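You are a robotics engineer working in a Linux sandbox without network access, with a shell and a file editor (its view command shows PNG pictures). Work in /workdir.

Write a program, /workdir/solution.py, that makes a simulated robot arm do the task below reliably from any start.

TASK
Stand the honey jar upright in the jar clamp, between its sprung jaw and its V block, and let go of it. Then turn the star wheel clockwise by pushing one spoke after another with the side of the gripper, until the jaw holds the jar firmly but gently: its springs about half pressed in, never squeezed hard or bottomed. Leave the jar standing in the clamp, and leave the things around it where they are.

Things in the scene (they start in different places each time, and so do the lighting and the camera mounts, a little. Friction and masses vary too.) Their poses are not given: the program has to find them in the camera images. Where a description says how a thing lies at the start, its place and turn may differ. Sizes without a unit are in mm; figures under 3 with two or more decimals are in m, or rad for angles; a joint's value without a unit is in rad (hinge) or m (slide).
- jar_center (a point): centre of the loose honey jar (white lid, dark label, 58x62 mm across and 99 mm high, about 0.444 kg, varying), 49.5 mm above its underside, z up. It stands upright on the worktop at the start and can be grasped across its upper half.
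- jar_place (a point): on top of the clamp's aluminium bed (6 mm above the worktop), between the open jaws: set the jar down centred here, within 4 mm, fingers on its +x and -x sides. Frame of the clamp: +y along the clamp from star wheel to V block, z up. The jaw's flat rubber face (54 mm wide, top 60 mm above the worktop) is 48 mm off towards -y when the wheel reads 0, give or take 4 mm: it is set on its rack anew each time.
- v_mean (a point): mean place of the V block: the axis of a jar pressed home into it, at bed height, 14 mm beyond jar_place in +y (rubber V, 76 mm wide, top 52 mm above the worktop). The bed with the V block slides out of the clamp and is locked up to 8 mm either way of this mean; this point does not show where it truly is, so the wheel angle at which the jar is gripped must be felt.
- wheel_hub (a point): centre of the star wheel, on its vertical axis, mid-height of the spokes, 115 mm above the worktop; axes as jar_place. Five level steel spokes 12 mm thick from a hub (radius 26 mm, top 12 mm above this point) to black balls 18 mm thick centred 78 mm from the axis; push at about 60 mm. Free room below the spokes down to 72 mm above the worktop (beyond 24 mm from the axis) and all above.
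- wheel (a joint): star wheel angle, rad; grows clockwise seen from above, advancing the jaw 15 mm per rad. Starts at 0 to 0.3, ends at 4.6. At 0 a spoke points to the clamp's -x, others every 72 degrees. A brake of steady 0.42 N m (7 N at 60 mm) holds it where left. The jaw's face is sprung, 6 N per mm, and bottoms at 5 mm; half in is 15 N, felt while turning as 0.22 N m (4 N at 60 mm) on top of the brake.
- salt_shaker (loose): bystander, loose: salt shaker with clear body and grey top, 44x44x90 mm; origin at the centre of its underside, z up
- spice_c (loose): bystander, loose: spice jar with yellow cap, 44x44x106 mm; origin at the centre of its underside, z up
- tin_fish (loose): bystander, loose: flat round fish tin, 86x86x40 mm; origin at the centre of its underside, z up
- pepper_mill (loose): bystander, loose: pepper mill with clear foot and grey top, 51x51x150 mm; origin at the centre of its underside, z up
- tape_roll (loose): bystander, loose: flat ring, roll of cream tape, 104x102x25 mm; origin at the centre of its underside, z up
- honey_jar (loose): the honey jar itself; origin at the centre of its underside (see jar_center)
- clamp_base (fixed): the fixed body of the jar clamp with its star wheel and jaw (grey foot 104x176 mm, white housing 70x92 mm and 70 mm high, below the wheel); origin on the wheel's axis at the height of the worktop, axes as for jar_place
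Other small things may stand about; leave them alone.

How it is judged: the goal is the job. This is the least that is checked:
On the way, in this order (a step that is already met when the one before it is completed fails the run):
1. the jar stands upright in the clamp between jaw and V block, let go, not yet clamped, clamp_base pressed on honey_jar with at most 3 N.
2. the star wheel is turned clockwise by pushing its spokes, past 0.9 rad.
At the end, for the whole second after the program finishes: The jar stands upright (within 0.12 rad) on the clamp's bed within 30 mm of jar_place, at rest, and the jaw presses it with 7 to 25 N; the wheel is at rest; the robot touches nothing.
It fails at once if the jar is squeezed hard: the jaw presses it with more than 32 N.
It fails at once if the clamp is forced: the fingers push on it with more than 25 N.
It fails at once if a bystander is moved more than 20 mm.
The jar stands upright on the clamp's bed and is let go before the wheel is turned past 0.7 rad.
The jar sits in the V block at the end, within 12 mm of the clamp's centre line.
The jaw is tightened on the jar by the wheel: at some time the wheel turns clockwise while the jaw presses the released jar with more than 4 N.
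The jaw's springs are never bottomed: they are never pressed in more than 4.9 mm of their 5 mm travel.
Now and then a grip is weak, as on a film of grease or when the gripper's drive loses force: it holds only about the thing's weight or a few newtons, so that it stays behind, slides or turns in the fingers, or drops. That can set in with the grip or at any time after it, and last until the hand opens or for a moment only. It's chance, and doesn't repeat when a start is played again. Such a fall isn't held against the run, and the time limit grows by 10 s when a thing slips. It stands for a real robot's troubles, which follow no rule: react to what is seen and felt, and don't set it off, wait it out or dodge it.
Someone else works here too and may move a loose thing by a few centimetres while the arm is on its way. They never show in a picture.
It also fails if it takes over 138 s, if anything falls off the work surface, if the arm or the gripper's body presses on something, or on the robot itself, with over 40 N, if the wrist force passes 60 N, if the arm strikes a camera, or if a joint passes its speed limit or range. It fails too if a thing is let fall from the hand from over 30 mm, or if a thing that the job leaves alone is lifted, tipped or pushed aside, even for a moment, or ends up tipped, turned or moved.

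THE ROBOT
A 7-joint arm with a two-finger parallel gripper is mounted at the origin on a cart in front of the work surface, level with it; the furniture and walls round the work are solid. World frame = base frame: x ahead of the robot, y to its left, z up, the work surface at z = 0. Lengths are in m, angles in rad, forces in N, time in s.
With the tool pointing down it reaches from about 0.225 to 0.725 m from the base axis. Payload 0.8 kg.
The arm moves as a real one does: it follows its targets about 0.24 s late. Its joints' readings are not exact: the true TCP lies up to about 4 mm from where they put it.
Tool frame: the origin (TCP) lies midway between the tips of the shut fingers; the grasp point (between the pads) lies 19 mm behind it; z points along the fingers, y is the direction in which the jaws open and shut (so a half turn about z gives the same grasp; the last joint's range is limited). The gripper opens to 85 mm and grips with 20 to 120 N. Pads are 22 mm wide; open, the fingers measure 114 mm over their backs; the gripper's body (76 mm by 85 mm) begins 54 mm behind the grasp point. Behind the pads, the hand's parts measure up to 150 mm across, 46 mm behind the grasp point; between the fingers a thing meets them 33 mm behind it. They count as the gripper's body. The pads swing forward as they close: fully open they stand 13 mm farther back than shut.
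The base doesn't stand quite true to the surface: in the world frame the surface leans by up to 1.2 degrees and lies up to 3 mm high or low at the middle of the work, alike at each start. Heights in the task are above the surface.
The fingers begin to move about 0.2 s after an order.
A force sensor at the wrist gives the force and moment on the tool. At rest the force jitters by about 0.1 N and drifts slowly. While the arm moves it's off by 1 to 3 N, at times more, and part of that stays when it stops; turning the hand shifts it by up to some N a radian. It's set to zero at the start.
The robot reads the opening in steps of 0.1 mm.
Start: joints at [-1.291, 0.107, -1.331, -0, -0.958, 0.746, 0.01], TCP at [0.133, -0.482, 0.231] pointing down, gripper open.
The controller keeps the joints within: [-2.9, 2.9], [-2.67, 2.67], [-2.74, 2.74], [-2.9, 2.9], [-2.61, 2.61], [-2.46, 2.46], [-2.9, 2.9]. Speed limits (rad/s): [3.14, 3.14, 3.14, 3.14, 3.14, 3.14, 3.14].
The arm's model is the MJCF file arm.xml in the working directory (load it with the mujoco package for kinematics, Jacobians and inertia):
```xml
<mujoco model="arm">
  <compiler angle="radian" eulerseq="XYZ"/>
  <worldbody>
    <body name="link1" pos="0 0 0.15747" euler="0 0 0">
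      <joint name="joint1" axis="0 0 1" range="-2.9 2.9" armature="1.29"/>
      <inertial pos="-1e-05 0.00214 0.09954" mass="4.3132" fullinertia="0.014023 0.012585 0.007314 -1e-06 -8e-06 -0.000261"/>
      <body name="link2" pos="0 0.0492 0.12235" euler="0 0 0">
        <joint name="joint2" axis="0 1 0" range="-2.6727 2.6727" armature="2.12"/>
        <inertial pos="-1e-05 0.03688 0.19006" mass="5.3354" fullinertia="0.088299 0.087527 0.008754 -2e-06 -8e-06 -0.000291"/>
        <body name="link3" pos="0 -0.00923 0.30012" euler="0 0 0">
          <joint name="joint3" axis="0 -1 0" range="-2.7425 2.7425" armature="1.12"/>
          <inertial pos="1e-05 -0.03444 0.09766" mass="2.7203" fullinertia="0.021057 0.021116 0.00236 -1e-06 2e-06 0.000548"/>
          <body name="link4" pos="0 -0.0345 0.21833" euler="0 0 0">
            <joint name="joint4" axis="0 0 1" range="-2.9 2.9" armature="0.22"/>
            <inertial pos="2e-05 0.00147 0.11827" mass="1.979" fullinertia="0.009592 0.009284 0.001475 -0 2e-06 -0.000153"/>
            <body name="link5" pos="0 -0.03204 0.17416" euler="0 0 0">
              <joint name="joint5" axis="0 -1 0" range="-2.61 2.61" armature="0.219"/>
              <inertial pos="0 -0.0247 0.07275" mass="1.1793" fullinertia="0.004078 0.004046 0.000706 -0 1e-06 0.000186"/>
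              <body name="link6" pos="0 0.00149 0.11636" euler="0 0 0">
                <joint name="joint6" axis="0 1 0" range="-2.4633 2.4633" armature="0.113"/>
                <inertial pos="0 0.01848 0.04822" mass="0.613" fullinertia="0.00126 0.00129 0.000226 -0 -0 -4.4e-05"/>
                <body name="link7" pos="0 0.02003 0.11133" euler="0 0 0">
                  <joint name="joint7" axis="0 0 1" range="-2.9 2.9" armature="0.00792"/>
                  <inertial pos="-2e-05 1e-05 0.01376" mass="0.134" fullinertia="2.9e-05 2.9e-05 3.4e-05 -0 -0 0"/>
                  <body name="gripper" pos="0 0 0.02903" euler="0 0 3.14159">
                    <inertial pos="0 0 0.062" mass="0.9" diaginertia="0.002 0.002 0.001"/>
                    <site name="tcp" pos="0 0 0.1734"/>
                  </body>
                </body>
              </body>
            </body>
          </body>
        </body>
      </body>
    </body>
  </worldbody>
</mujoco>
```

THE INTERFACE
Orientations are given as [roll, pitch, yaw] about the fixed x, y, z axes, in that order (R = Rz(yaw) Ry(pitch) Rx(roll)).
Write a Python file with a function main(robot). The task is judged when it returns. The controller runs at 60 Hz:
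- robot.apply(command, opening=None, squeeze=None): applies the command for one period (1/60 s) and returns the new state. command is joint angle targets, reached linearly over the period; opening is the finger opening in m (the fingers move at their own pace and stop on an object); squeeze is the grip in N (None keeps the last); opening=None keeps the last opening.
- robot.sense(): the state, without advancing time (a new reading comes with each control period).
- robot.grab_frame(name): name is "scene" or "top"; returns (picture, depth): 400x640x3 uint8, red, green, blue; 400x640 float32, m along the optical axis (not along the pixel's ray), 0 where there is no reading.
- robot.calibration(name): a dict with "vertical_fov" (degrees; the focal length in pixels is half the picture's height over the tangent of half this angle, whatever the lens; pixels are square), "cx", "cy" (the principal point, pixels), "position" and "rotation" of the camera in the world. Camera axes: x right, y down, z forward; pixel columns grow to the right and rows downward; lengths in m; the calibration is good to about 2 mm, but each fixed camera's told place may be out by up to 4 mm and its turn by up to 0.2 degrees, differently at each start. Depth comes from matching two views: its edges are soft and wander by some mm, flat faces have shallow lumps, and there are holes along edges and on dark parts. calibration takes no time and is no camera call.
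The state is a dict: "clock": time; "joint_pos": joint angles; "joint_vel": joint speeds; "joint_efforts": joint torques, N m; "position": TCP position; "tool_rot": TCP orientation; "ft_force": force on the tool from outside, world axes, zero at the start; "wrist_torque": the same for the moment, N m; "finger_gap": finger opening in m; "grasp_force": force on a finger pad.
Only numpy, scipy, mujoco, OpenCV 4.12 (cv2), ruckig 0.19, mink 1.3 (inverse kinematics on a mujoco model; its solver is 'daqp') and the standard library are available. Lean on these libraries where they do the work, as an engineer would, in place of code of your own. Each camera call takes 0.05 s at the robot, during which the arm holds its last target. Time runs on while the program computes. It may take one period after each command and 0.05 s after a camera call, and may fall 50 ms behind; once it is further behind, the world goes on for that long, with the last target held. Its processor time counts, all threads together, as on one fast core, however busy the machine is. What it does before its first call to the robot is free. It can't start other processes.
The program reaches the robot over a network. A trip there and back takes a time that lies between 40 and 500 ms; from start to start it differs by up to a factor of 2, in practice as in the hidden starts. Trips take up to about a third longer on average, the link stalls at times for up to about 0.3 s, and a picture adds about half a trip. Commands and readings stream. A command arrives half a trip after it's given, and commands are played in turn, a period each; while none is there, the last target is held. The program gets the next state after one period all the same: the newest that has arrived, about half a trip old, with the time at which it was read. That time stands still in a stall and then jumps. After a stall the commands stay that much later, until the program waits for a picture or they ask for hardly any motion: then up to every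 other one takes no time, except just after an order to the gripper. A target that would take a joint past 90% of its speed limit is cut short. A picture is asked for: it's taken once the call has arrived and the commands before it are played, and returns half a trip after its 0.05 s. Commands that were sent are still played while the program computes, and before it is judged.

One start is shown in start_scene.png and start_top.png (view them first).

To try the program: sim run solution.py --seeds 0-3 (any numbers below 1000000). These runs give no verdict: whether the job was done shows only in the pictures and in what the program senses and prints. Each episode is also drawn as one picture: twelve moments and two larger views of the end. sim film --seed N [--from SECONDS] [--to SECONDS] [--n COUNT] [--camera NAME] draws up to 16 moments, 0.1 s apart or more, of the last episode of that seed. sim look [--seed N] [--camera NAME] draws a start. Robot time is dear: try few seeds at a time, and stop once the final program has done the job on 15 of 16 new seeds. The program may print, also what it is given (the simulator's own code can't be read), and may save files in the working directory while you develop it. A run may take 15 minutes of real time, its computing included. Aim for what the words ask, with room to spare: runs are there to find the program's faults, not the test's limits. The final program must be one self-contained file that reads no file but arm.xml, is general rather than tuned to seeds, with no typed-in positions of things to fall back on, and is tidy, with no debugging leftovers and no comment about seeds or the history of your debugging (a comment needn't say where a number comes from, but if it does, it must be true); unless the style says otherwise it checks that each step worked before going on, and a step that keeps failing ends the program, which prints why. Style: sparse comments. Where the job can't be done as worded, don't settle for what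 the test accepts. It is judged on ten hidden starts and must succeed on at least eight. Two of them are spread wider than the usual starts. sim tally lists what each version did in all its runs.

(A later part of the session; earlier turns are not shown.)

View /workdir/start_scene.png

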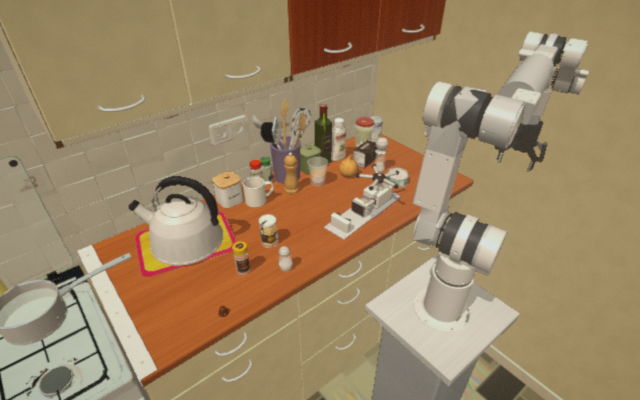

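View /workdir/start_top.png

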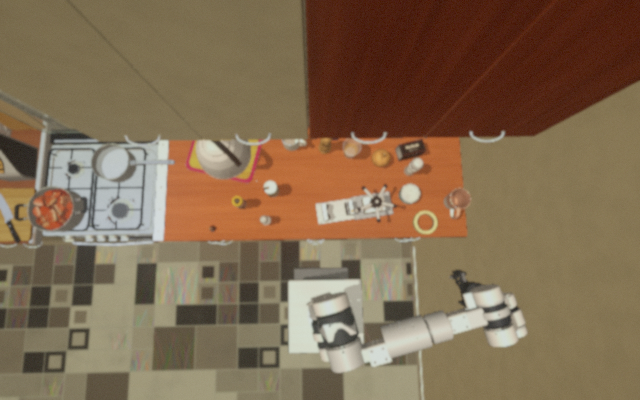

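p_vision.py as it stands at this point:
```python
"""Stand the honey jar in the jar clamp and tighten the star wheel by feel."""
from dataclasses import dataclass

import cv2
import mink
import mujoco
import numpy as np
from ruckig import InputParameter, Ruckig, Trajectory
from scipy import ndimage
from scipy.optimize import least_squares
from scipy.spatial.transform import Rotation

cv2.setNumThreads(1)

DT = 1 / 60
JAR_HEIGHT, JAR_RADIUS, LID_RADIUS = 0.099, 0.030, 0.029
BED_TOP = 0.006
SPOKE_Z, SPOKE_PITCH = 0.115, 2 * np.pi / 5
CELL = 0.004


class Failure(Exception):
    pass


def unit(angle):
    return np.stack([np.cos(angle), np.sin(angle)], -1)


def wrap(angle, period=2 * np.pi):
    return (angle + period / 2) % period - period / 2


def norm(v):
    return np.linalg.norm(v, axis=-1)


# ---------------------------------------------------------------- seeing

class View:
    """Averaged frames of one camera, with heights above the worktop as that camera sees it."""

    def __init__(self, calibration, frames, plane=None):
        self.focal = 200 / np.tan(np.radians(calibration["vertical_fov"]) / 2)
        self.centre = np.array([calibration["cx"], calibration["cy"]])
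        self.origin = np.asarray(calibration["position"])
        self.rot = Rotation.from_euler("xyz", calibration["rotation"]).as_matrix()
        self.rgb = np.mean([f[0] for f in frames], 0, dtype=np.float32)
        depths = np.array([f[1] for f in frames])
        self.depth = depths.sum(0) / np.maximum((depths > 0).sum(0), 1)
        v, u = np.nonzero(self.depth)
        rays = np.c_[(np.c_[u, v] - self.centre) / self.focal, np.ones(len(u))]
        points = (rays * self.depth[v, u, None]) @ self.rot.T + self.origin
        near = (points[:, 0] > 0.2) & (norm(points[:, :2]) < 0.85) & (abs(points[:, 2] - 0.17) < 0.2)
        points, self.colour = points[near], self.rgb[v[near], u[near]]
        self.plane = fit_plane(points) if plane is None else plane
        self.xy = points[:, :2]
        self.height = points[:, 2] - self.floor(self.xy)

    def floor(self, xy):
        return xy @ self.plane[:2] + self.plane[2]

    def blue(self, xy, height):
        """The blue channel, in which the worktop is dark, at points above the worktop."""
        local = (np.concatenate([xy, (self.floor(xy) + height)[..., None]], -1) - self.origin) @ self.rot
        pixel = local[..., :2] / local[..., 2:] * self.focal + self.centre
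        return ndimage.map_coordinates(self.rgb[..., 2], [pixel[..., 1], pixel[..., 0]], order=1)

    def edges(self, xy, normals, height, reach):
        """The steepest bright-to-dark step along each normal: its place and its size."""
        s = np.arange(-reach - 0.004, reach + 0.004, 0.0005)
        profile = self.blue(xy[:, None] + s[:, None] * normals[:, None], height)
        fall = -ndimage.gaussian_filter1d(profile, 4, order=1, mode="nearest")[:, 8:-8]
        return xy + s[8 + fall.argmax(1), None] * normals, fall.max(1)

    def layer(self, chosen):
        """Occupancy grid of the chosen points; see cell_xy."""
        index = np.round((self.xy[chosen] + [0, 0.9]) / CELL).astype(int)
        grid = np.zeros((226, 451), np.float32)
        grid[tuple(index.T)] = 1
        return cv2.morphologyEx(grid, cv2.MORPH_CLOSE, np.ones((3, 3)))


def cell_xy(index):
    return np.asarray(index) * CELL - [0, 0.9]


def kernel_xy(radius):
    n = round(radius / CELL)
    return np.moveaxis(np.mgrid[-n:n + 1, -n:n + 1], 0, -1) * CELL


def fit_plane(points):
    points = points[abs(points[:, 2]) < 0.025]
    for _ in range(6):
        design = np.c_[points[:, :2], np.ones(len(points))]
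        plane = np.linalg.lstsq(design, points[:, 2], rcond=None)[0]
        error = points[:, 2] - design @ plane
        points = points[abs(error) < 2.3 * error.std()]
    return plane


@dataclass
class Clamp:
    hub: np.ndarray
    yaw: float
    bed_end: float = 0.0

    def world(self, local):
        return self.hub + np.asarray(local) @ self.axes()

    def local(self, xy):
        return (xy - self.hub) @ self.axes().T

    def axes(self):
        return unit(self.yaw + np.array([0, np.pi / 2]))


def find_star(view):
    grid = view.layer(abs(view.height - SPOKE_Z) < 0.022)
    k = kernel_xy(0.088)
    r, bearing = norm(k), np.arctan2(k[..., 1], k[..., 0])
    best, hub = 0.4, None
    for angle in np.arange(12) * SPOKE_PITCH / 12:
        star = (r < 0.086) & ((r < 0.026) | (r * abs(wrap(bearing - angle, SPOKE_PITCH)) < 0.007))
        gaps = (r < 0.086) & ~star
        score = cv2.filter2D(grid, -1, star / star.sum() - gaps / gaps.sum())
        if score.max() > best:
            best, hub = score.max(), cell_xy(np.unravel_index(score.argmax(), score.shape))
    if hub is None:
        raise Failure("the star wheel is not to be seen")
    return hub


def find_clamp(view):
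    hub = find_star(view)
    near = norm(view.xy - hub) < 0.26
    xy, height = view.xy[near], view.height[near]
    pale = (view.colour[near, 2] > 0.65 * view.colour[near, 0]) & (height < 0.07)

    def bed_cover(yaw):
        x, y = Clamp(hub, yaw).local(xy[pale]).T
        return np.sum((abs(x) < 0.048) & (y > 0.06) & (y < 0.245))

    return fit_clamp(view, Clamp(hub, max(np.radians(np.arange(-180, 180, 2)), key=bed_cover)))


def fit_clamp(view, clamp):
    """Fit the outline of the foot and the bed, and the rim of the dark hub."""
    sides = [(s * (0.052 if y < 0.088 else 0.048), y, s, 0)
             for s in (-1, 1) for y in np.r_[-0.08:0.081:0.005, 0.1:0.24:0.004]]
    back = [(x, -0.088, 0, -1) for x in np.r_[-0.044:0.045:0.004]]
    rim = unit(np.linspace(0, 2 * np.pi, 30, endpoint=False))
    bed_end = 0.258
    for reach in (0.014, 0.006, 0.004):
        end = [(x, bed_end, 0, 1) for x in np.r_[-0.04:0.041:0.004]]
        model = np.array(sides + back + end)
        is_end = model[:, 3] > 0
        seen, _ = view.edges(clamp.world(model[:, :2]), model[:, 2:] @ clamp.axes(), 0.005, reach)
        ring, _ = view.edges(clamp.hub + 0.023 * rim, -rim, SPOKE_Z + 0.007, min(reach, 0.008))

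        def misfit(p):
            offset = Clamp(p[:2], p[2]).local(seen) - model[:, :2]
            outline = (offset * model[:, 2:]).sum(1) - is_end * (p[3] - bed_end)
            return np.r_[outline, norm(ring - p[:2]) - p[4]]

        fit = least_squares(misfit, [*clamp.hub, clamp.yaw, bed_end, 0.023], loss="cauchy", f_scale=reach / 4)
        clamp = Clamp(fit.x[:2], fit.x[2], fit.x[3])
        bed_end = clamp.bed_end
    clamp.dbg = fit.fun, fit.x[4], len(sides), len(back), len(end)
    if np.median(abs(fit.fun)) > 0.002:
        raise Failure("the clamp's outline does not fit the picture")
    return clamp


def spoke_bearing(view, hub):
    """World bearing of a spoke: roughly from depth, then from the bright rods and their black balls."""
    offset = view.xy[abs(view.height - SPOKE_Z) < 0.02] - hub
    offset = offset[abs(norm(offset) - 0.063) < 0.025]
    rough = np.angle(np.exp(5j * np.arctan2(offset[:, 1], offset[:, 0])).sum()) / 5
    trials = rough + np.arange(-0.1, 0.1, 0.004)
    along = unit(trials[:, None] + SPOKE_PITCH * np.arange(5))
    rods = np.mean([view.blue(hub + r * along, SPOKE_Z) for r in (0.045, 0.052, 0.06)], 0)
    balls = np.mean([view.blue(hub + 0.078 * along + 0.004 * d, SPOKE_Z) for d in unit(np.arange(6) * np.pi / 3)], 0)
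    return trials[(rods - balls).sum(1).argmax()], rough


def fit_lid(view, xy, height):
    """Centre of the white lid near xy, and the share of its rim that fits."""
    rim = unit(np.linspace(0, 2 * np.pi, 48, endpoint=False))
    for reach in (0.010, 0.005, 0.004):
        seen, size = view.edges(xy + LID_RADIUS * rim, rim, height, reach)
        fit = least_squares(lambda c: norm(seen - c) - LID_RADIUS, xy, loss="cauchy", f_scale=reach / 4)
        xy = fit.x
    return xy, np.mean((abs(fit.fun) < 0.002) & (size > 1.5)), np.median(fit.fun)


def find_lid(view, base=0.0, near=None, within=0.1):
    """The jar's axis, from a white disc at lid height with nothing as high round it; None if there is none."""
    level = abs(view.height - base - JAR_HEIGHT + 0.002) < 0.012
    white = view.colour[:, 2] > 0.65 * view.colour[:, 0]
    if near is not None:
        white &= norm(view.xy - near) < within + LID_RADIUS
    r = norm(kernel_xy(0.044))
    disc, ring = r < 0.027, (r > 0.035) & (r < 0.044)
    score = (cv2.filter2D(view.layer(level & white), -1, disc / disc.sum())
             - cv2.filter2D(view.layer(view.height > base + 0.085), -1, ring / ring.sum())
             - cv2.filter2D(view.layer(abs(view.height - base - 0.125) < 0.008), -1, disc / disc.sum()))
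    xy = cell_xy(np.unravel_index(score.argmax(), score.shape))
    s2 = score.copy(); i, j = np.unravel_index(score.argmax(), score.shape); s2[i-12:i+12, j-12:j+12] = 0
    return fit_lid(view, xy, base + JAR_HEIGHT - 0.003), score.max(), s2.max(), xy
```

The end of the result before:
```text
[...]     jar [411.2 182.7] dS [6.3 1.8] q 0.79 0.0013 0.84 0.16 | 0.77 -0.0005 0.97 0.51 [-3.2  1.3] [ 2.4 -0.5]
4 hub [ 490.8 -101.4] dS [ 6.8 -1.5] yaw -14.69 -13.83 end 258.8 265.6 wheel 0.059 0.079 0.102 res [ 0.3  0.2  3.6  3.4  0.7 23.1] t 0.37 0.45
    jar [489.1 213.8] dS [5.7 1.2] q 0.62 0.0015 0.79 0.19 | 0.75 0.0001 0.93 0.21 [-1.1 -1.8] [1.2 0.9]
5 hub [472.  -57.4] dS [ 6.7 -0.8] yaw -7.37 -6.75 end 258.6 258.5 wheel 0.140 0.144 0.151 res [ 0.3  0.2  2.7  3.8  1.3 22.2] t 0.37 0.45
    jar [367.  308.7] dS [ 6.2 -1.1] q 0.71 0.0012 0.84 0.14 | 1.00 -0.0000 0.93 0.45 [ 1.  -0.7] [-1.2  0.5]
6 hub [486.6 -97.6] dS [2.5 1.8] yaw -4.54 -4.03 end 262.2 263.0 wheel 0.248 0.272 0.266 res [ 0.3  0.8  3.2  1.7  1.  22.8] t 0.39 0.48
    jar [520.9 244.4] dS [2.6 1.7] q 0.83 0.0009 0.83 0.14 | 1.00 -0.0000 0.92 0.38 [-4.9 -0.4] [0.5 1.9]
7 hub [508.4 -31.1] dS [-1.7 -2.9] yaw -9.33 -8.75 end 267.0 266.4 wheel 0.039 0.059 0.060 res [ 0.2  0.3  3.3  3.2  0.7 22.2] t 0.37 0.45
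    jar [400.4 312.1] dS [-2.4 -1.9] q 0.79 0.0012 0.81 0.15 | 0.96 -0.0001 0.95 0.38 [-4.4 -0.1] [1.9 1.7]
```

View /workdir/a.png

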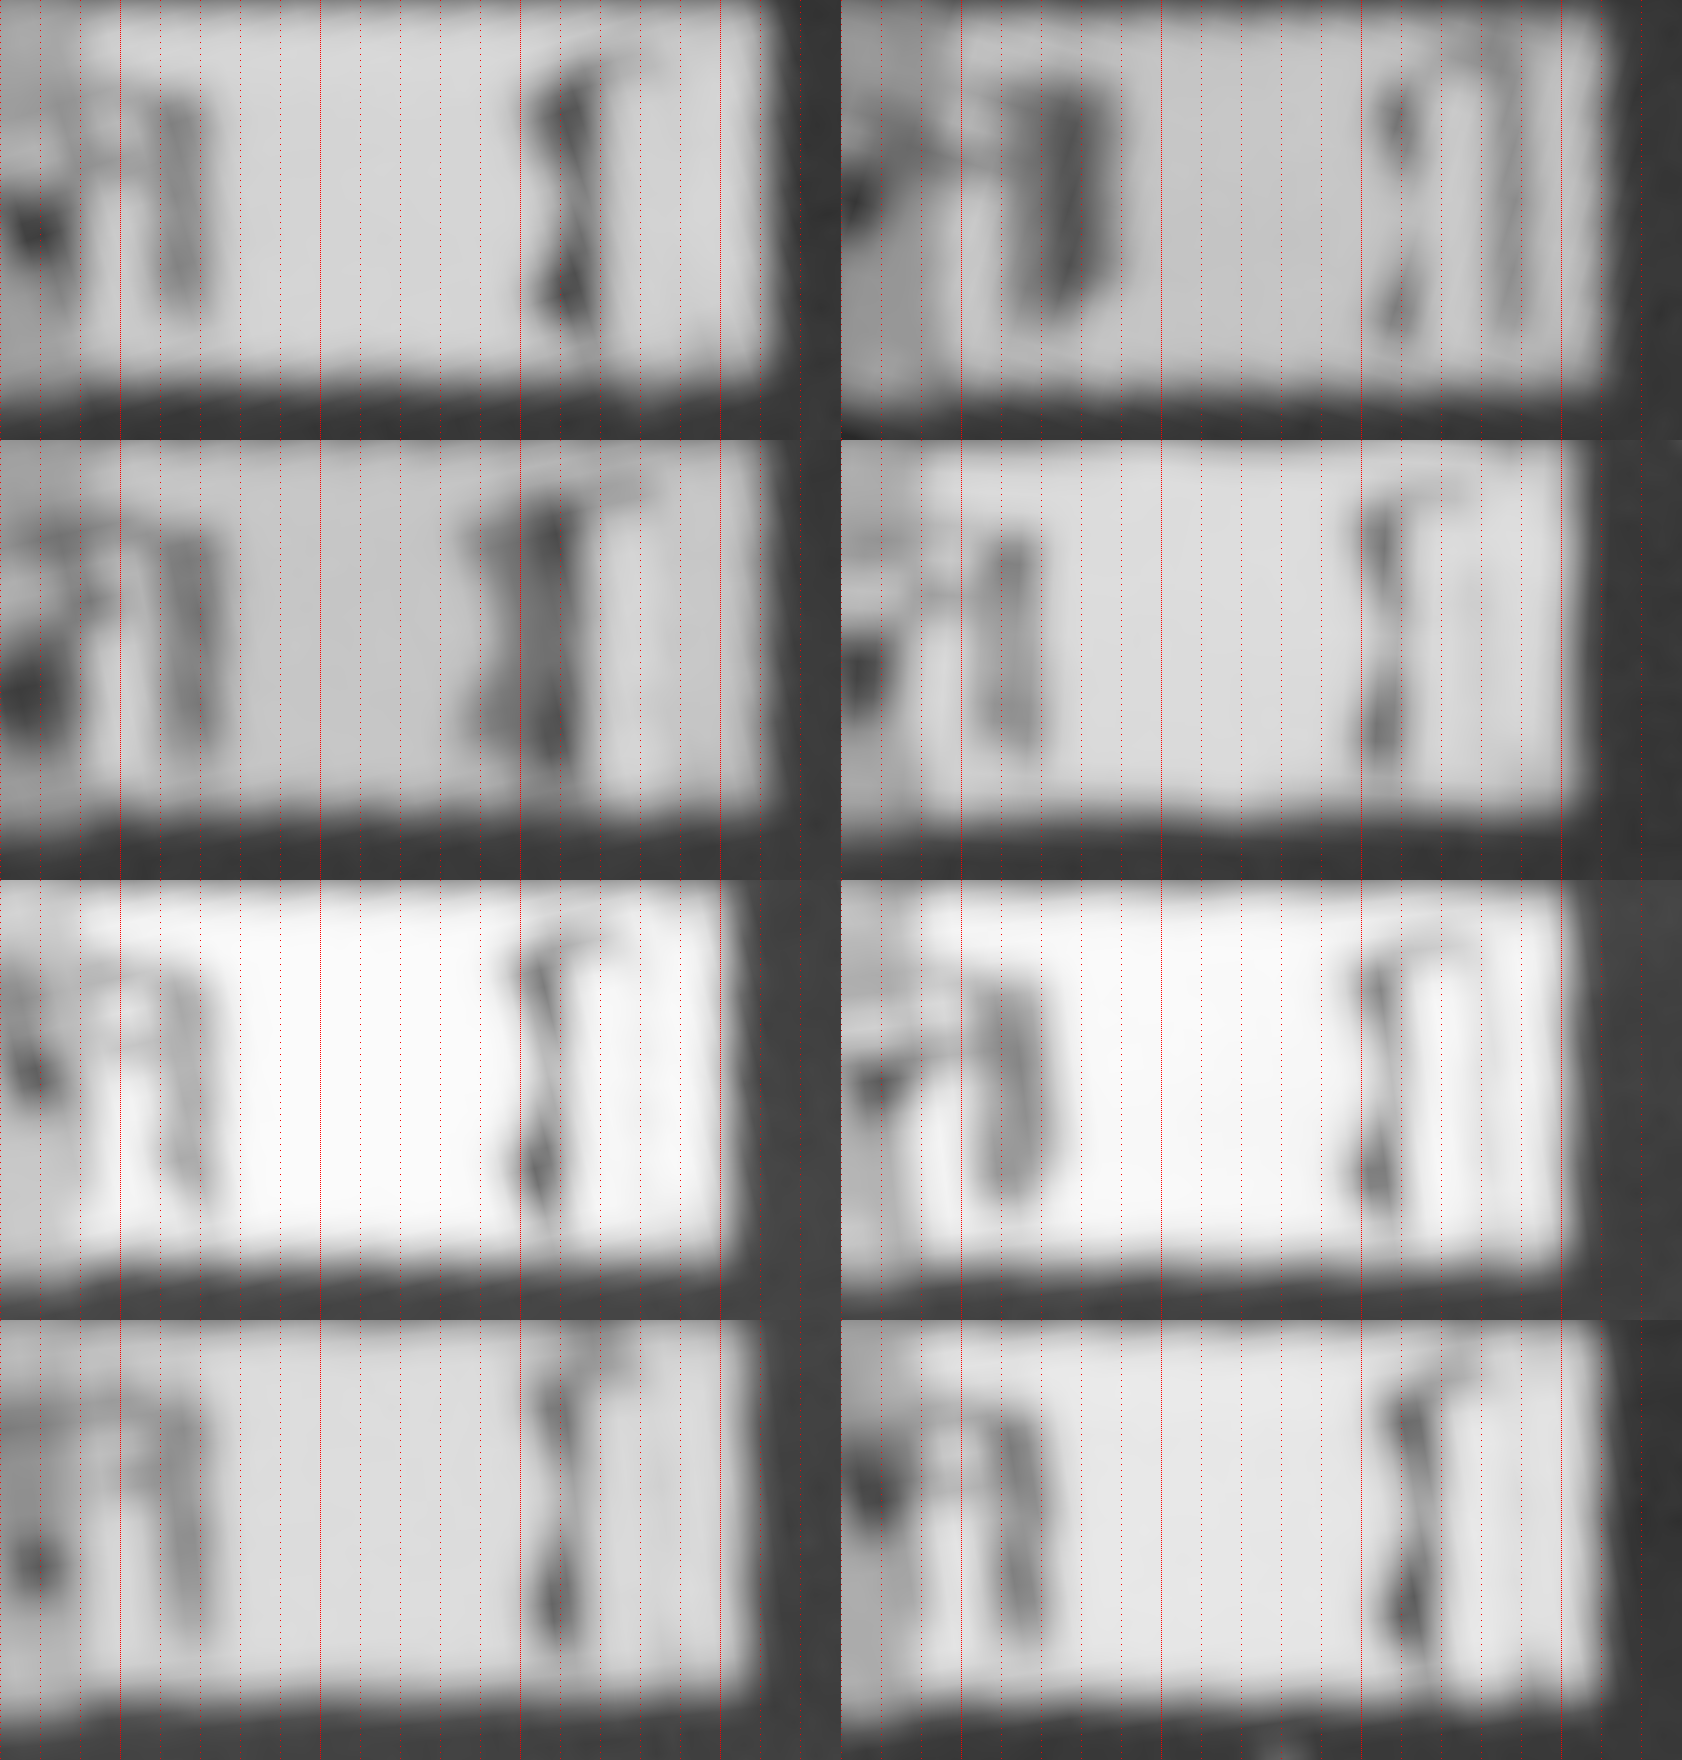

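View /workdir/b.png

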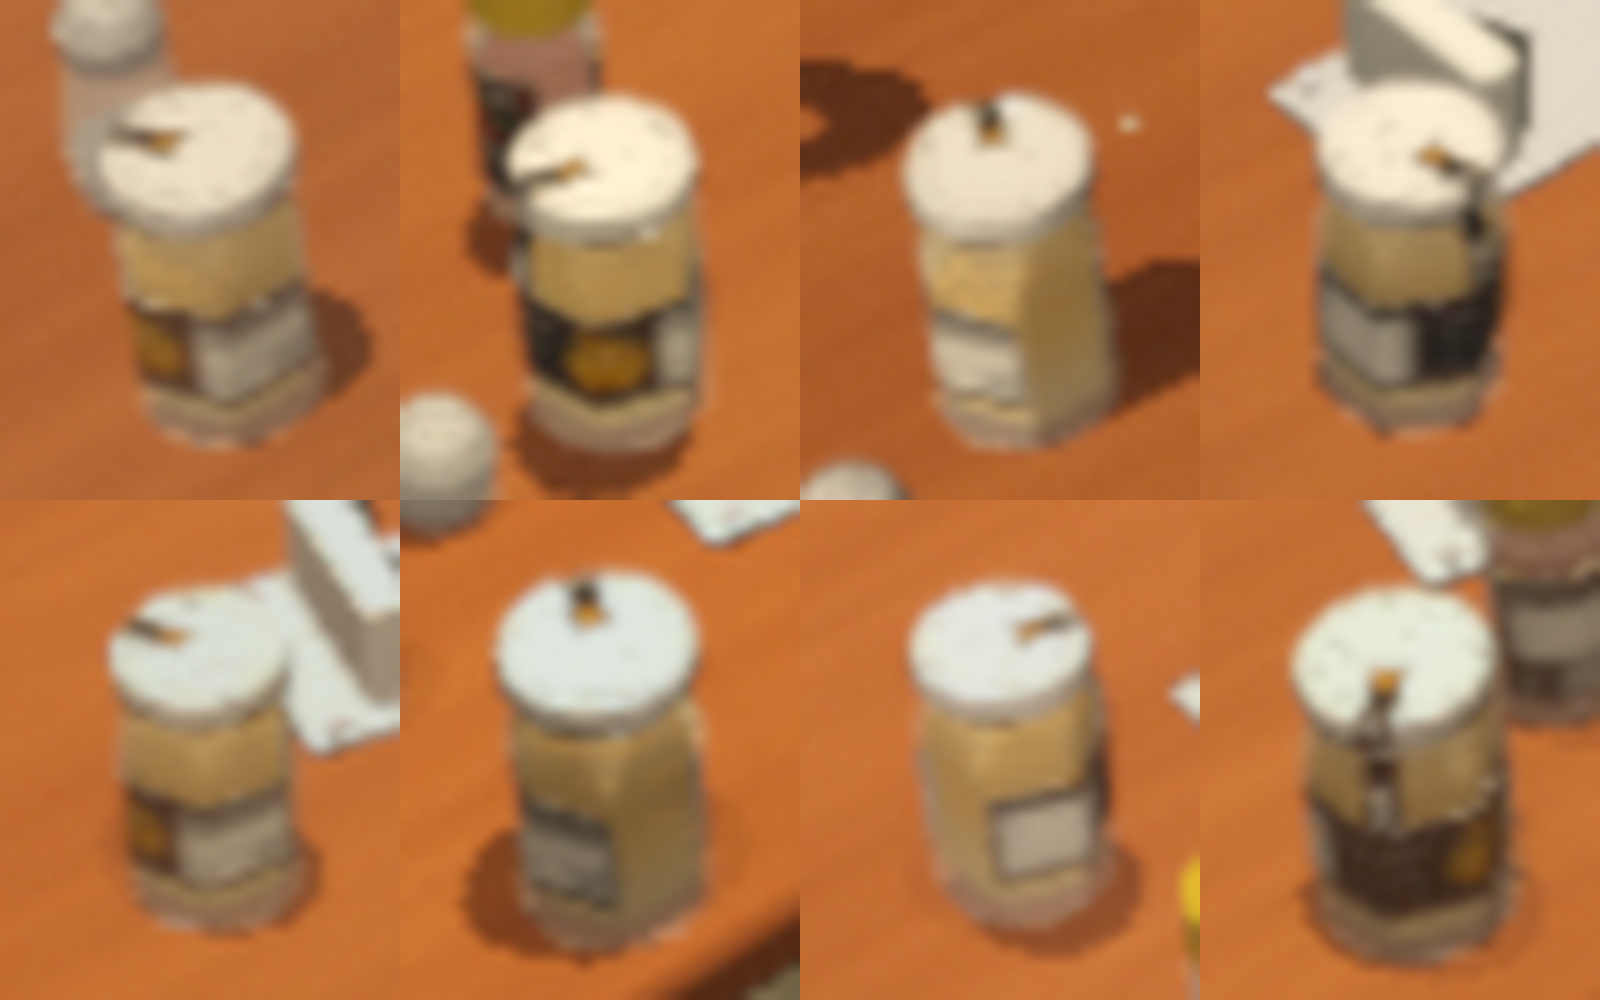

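```bash
cd /workdir; sed -i 's/0.052 if y < 0.088 else 0.048/0.052 if y < 0.088 else 0.0505/; s/bed_end = 0.258/bed_end = 0.262/' p_vision.py
cat > p_arm.py <<'E'


# ---------------------------------------------------------------- moving

class Arm:
    """Streams tool-down poses (x, y, z, yaw) and keeps the readings."""

    def __init__(self, robot):
        model = mujoco.MjModel.from_xml_path("arm.xml")
        self.config = mink.Configuration(model)
        self.reach = mink.FrameTask("tcp", "site", position_cost=1.0, orientation_cost=0.5)
        self.posture = mink.PostureTask(model, cost=np.array([0, 0, 0, 1, 0, 1, 0]) * 0.01, gain=0.02)
        self.posture.set_target(np.array([0, 0, 0, 0, 0, 0.95, 0]))
        self.limits = [mink.ConfigurationLimit(model, min_distance_from_limits=0.05)]
        self.robot = robot
        self.state = robot.sense()
        self.readings = [self.state]
        self.config.update(self.state["joint_pos"])
        self.pose = np.r_[self.state["position"], self.state["tool_rot"][2]]

    def step(self, pose=None, opening=None, squeeze=None):
        if pose is not None:
            self.pose = np.array(pose)
        turn = mink.SO3.from_rpy_radians(np.pi, 0, self.pose[3])
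        self.reach.set_target(mink.SE3.from_rotation_and_translation(turn, self.pose[:3]))
        speed = mink.solve_ik(self.config, [self.reach, self.posture], DT, "daqp", damping=1e-6, limits=self.limits)
        self.config.integrate_inplace(speed / max(1, abs(speed).max() / 2.2), DT)
        self.state = self.robot.apply(self.config.q, opening, squeeze)
        if self.state["clock"] > self.readings[-1]["clock"]:
            self.readings.append(self.state)

    def wait(self, seconds):
        for _ in range(round(seconds / DT)):
            self.step()

    def move(self, target, speed=0.3, accel=0.8, stop=None):
        """Go straight to the pose; True if stop() ended the move early."""
        for pose in profile(self.pose, target, [speed] * 3 + [1.2], [accel] * 3 + [3.0]):
            self.step(pose)
            if stop and stop():
                return True
        return False

    def move_z(self, z, speed=0.2, **options):
        return self.move([*self.pose[:2], z, self.pose[3]], speed, **options)

    def mean(self, key, count=6):
        return np.mean([s[key] for s in self.readings[-count:]], 0)


def profile(start, goal, speed, accel):
    n = len(start)
    task, path = InputParameter(n), Trajectory(n)
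    task.current_position, task.target_position = list(start), list(goal)
    task.max_velocity, task.max_acceleration, task.max_jerk = speed, accel, [8 * a for a in accel]
    task.synchronization = Synchronization.Phase
    Ruckig(n).calculate(task, path)
    for t in np.arange(DT, path.duration + DT, DT):
        yield np.array(path.at_time(min(t, path.duration))[0])
E
sed -i 's/import InputParameter, Ruckig, Trajectory/import InputParameter, Ruckig, Synchronization, Trajectory/' p_vision.py
cat > p_log.py <<'E'

_main = main
def main(robot):
    import pickle, traceback
    L={'log':[], 'frames':[], 'cal':{n:robot.calibration(n) for n in('scene','top')}}
    class W:
        def sense(s): return robot.sense()
        def calibration(s,n): return robot.calibration(n)
        def apply(s,q,opening=None,squeeze=None):
            st=robot.apply(q,opening,squeeze); L['log'].append(dict(st,cmd=np.array(q),opening=opening)); return st
        def grab_frame(s,n):
            f=robot.grab_frame(n); L['frames'].append((n,len(L['log']),f)); return f
    try: _main(W())
    except Exception: print(traceback.format_exc())
    finally:
        name='data/r%d.pkl'%(L['cal']['top']['position'][0]*1e7%1e4); pickle.dump(L,open(name,'wb')); print(name)
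E
cat > p_exp.py <<'E'

def main(robot):
    arm=Arm(robot)
    look=lambda n,k=1,pl=None: View(robot.calibration(n),[robot.grab_frame(n) for _ in range(k)],pl)
    say=lambda s: print(len(arm.readings),arm.state['clock'],s,arm.mean('ft_force').round(2),((arm.state['position']-arm.pose[:3])*1e3).round(1),arm.state['finger_gap'])
    T=look('top',2); S=look('scene'); c=find_clamp(T); cs=fit_clamp(S,c); j=find_lid(T)[0][0]; e=(cs.hub-c.hub)/2
    b=spoke_bearing(T,c.hub)[0]
    fl=lambda xy:(T.floor(xy)+S.floor(xy))/2
    yaw=c.yaw+np.pi/2
    arm.move([*(j+e),.2,yaw]); arm.move_z(.13); arm.wait(1); say('hover'); look('scene'); look('top')
    arm.move_z(fl(j)+.052,.08); arm.wait(1.2); say('down'); look('scene')
    for g in np.arange(.085,.045,-.015*DT): arm.step(None,g,50)
    arm.wait(1); say('grip'); look('scene')
    arm.move_z(.18,.1); arm.wait(1); say('lift')
    p=c.world([0,.164])+e
    arm.move([*p,.18,yaw]); arm.move_z(.13); arm.wait(1); say('over'); look('scene'); look('top')
    arm.move_z(fl(p)+.068,.06); arm.wait(1); f0=arm.mean('ft_force'); say('low'); look('scene')
    arm.move_z(fl(p)+.048,.005,stop=lambda:arm.mean('ft_force',2)[2]-f0[2]>3); say('touch'); arm.wait(1.5); say('rest')
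    arm.step(None,.085); arm.wait(1.5); say('open'); arm.move_z(.16); arm.step(None,0,40)
    arm.move([*(c.world([-.1,-.15])),.17,yaw]); arm.wait(.5); look('top'); look('scene')
    h=c.hub+e; R=.055; a=c.yaw+np.pi+.6+wrap(b-c.yaw-np.pi-.6,SPOKE_PITCH)
    for k in range(3):
        pose=(lambda t,z:[*(h+R*unit(t)),fl(h)+z,[t-np.pi/2,c.yaw,t-np.pi][k] if c.yaw>0 else [t-np.pi,t-np.pi,t-np.pi][k]])
        arm.move(pose(a+.63,.15)); arm.move(pose(a+.63,.1),.08); arm.wait(1.2); f0=arm.mean('ft_force'); say('stroke'); done=False
        for t, in profile([a+.63],[a+.3-SPOKE_PITCH],[.15],[1]):
            arm.step(pose(t,.1))
            if norm(arm.mean('ft_force')-f0)>13: done=True; break
        arm.wait(1); say('end'); arm.move(pose(t+.15,.1),.03); arm.wait(1); say('back'); arm.move_z(.16)
        if done: break
    arm.move([*(c.world([-.1,-.15])),.17,0]); arm.wait(.5); look('top'); look('scene'); print('hub',list(h))
E
cat p_vision.py p_arm.py p_exp.py p_log.py > exp.py; time sim run exp.py --seeds 1-2
```

```text
seed 1: stopped at 36.88 s: joint 7 passed its speed limit (36.88 s, 0.15 s of it while the program computed)
  peaks (forces smoothed over 0.04 s; joint_speed as a share of its limit): {'wrist_N': 36.95, 'joint_speed': 2.51}
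  printed:
    294 6.6583 hover [-6.    8.74 -0.11] [0.2 0.1 0.4] 0.08537600000000001
    441 10.3167 down [-6.15  8.39 -0.09] [0.2 0.1 0.1] 0.08537600000000001
    662 14.625 grip [-7.09  8.31  5.61] [-0.1 -0.1  0.8] 0.059392
    816 17.8 lift [-6.11  8.91 -3.38] [-0.4 -0.2 -0.3] 0.059276
    997 20.8083 over [-6.15  8.08 -2.76] [0.4 0.  0.3] 0.059276
    1133 24.2917 low [-6.25  8.58 -3.15] [ 0.3 -0.   0.2] 0.059276
    1279 27.3333 touch [-6.5   8.42 -0.76] [ 0.4 -0.   3.9] 0.059276
    1369 28.8333 rest [-8.31  8.78 12.05] [ 2.  -0.2  3.8] 0.059276
    1460 30.35 open [-6.2   8.84 -0.24] [-0.3 -0.  -0.6] 0.085028
    data/r7532.pkl
seed 2: ran (73.54 s, 0.3 s of it while the program computed)
  peaks (forces smoothed over 0.04 s; joint_speed as a share of its limit): {'wrist_N': 29.78, 'joint_speed': 0.39}; upsets: ['honey_jar was moved 19 mm at 5.9 s']
  printed:
    284 6.7917 hover [-2.38  2.45 -0.47] [0.2 0.2 0.4] 0.08537600000000001
    428 10.525 down [-2.85  2.65  0.01] [1.1 1.1 1.1] 0.08537600000000001
    649 14.9083 grip [-3.92  2.86  4.81] [-0.2  0.2  1. ] 0.045008
    800 18.125 lift [-2.68  2.41 -0.14] [-0.3 -0.1 -0.2] 0.045008
    1001 21.5667 over [-2.59  2.39 -0.23] [0.2 0.  0.4] 0.045008
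    1129 25.1083 low [-2.65  2.18 -0.25] [ 0.2 -0.1  0.2] 0.045008
    1370 29.85 touch [-2.99  2.22 -0.17] [-0.   0.   3.1] 0.045008
    1458 31.35 rest [-2.73  2.25 -0.18] [0. 0. 0.] 0.045008
    1543 32.8583 open [-2.93  2.23 -0.24] [ 0.  0. -0.] 0.085028
    1885 40.075 stroke [-3.14  2.25 -0.31] [ 0.1 -0.1  0.1] 0.0
    2587 51.9333 end [ 1.35 -7.56 -5.61] [-0.4 -6.7  0.7] -0.0
    2682 53.5417 back [-0.33  2.3  -0.85] [-0.5  0.3 -0.1] 0.0
    2949 58.0083 stroke [-3.05  2.4  -0.09] [ 0.1 -0.1  0.1] 0.0
    3474 66.95 end [ 3.32 -5.72 -7.34] [ 1.9 -5.3  0.7] -0.0
    3567 68.5583 back [-0.69  2.58 -0.5 ] [-0.5  0.5 -0.1] 0.0
    hub [np.float64(0.48846421488100167), np.float64(-0.2468995352518291)]
    data/r1449.pkl
seed 1 drawn, picture: /workdir/pics/film_10_1.png
seed 2 drawn, picture: /workdir/pics/film_10_2.png
2 run

real	2m25.345s
user	0m0.032s
sys	0m0.013s
```

View /workdir/pics/film_10_1.png

View /workdir/pics/film_10_2.png

```bash
cd /workdir; cat > pl.py <<'E'
import numpy as np, cv2, pickle, mujoco
M=mujoco.MjModel.from_xml_path('arm.xml');Dt=mujoco.MjData(M)
def fk(q): Dt.qpos[:]=q; mujoco.mj_kinematics(M,Dt); return Dt.site_xpos[0].copy()
def run(n):
    L=pickle.load(open(f'data/r{n}.pkl','rb')); A={k:np.array([s[k] for s in L['log']]) for k in L['log'][0] if k!='opening'}; A['cp']=np.array([fk(q) for q in A['cmd']]); return L,A
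def panel(x,Y,title,w=950,h=260):
    Y=np.asarray(Y).reshape(len(x),-1); im=np.full((h,w,3),255,'u1'); lo,hi=np.nanmin(Y),np.nanmax(Y)+1e-9; x0,x1=min(x),max(x)
    X=lambda v:(55+(v-x0)/(x1-x0)*(w-65)); Z=lambda v:(h-20-(v-lo)/(hi-lo)*(h-40))
    def ticks(a,b,n):
        s=10**np.floor(np.log10((b-a)/n)); s*=next(k for k in(1,2,5,10) if (b-a)/s/k<=n); return np.arange(np.ceil(a/s)*s,b,s)
    for t in ticks(x0,x1,16): cv2.line(im,(int(X(t)),15),(int(X(t)),h-20),(225,)*3); cv2.putText(im,'%g'%round(t,5),(int(X(t))-12,h-5),0,.4,(0,0,0))
    for t in ticks(lo,hi,10): cv2.line(im,(55,int(Z(t))),(w,int(Z(t))),(225,)*3); cv2.putText(im,'%g'%round(t,5),(2,int(Z(t))+4),0,.4,(0,0,0))
    for y,c in zip(Y.T,[(0,0,220),(0,150,0),(220,0,0),(0,0,0),(200,0,200),(0,170,200),(150,150,0)]): cv2.polylines(im,[np.c_[X(np.asarray(x)),Z(y)].astype('i4')],False,c,1,16)
    cv2.putText(im,title,(60,13),0,.5,(0,0,0)); return im
E
cat > t2.py <<'E'
from pl import *
L,A=run(7532); t=A['clock']
c1=[panel(t,A['ft_force'].clip(-15,15),'F'),panel(t,A['wrist_torque'].clip(-1,1),'M'),panel(t,np.c_[A['finger_gap']*1e3,A['grasp_force']],'gap')]
m=(t>10.3)&(t<14); c1+=[panel(t[m],A['ft_force'][m]-A['ft_force'][m][0],'F')]
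m=t>30; c1+=[panel(t[m],A['joint_pos'][m],'q'),panel(t[m],A['position'][m],'p'),panel(t[m],A['ft_force'][m],'F')]
L,A=run(1449); t=A['clock']; m=t>38; r=A['position'][:,:2]-[.4885,-.2469]; r/=np.linalg.norm(r,axis=1)[:,None]; F=A['ft_force']-[-3.1,2.3,-.2]
c2=[panel(t,A['ft_force'],'F'),panel(t,A['wrist_torque'],'M'),panel(t[m],np.c_[(F[:,:2]*r).sum(1),r[:,0]*F[:,1]-r[:,1]*F[:,0],F[:,2]][m],'rad,tan,z',h=520),panel(t[m],A['wrist_torque'][m],'M'),panel(t[m],A['joint_efforts'][m,0],'tau1'),panel(t[m],A['grasp_force'][m],'gf')]
cv2.imwrite('a.png',np.hstack([np.vstack(c1),np.vstack(c2)]))
E
python t2.py
```

View /workdir/a.png

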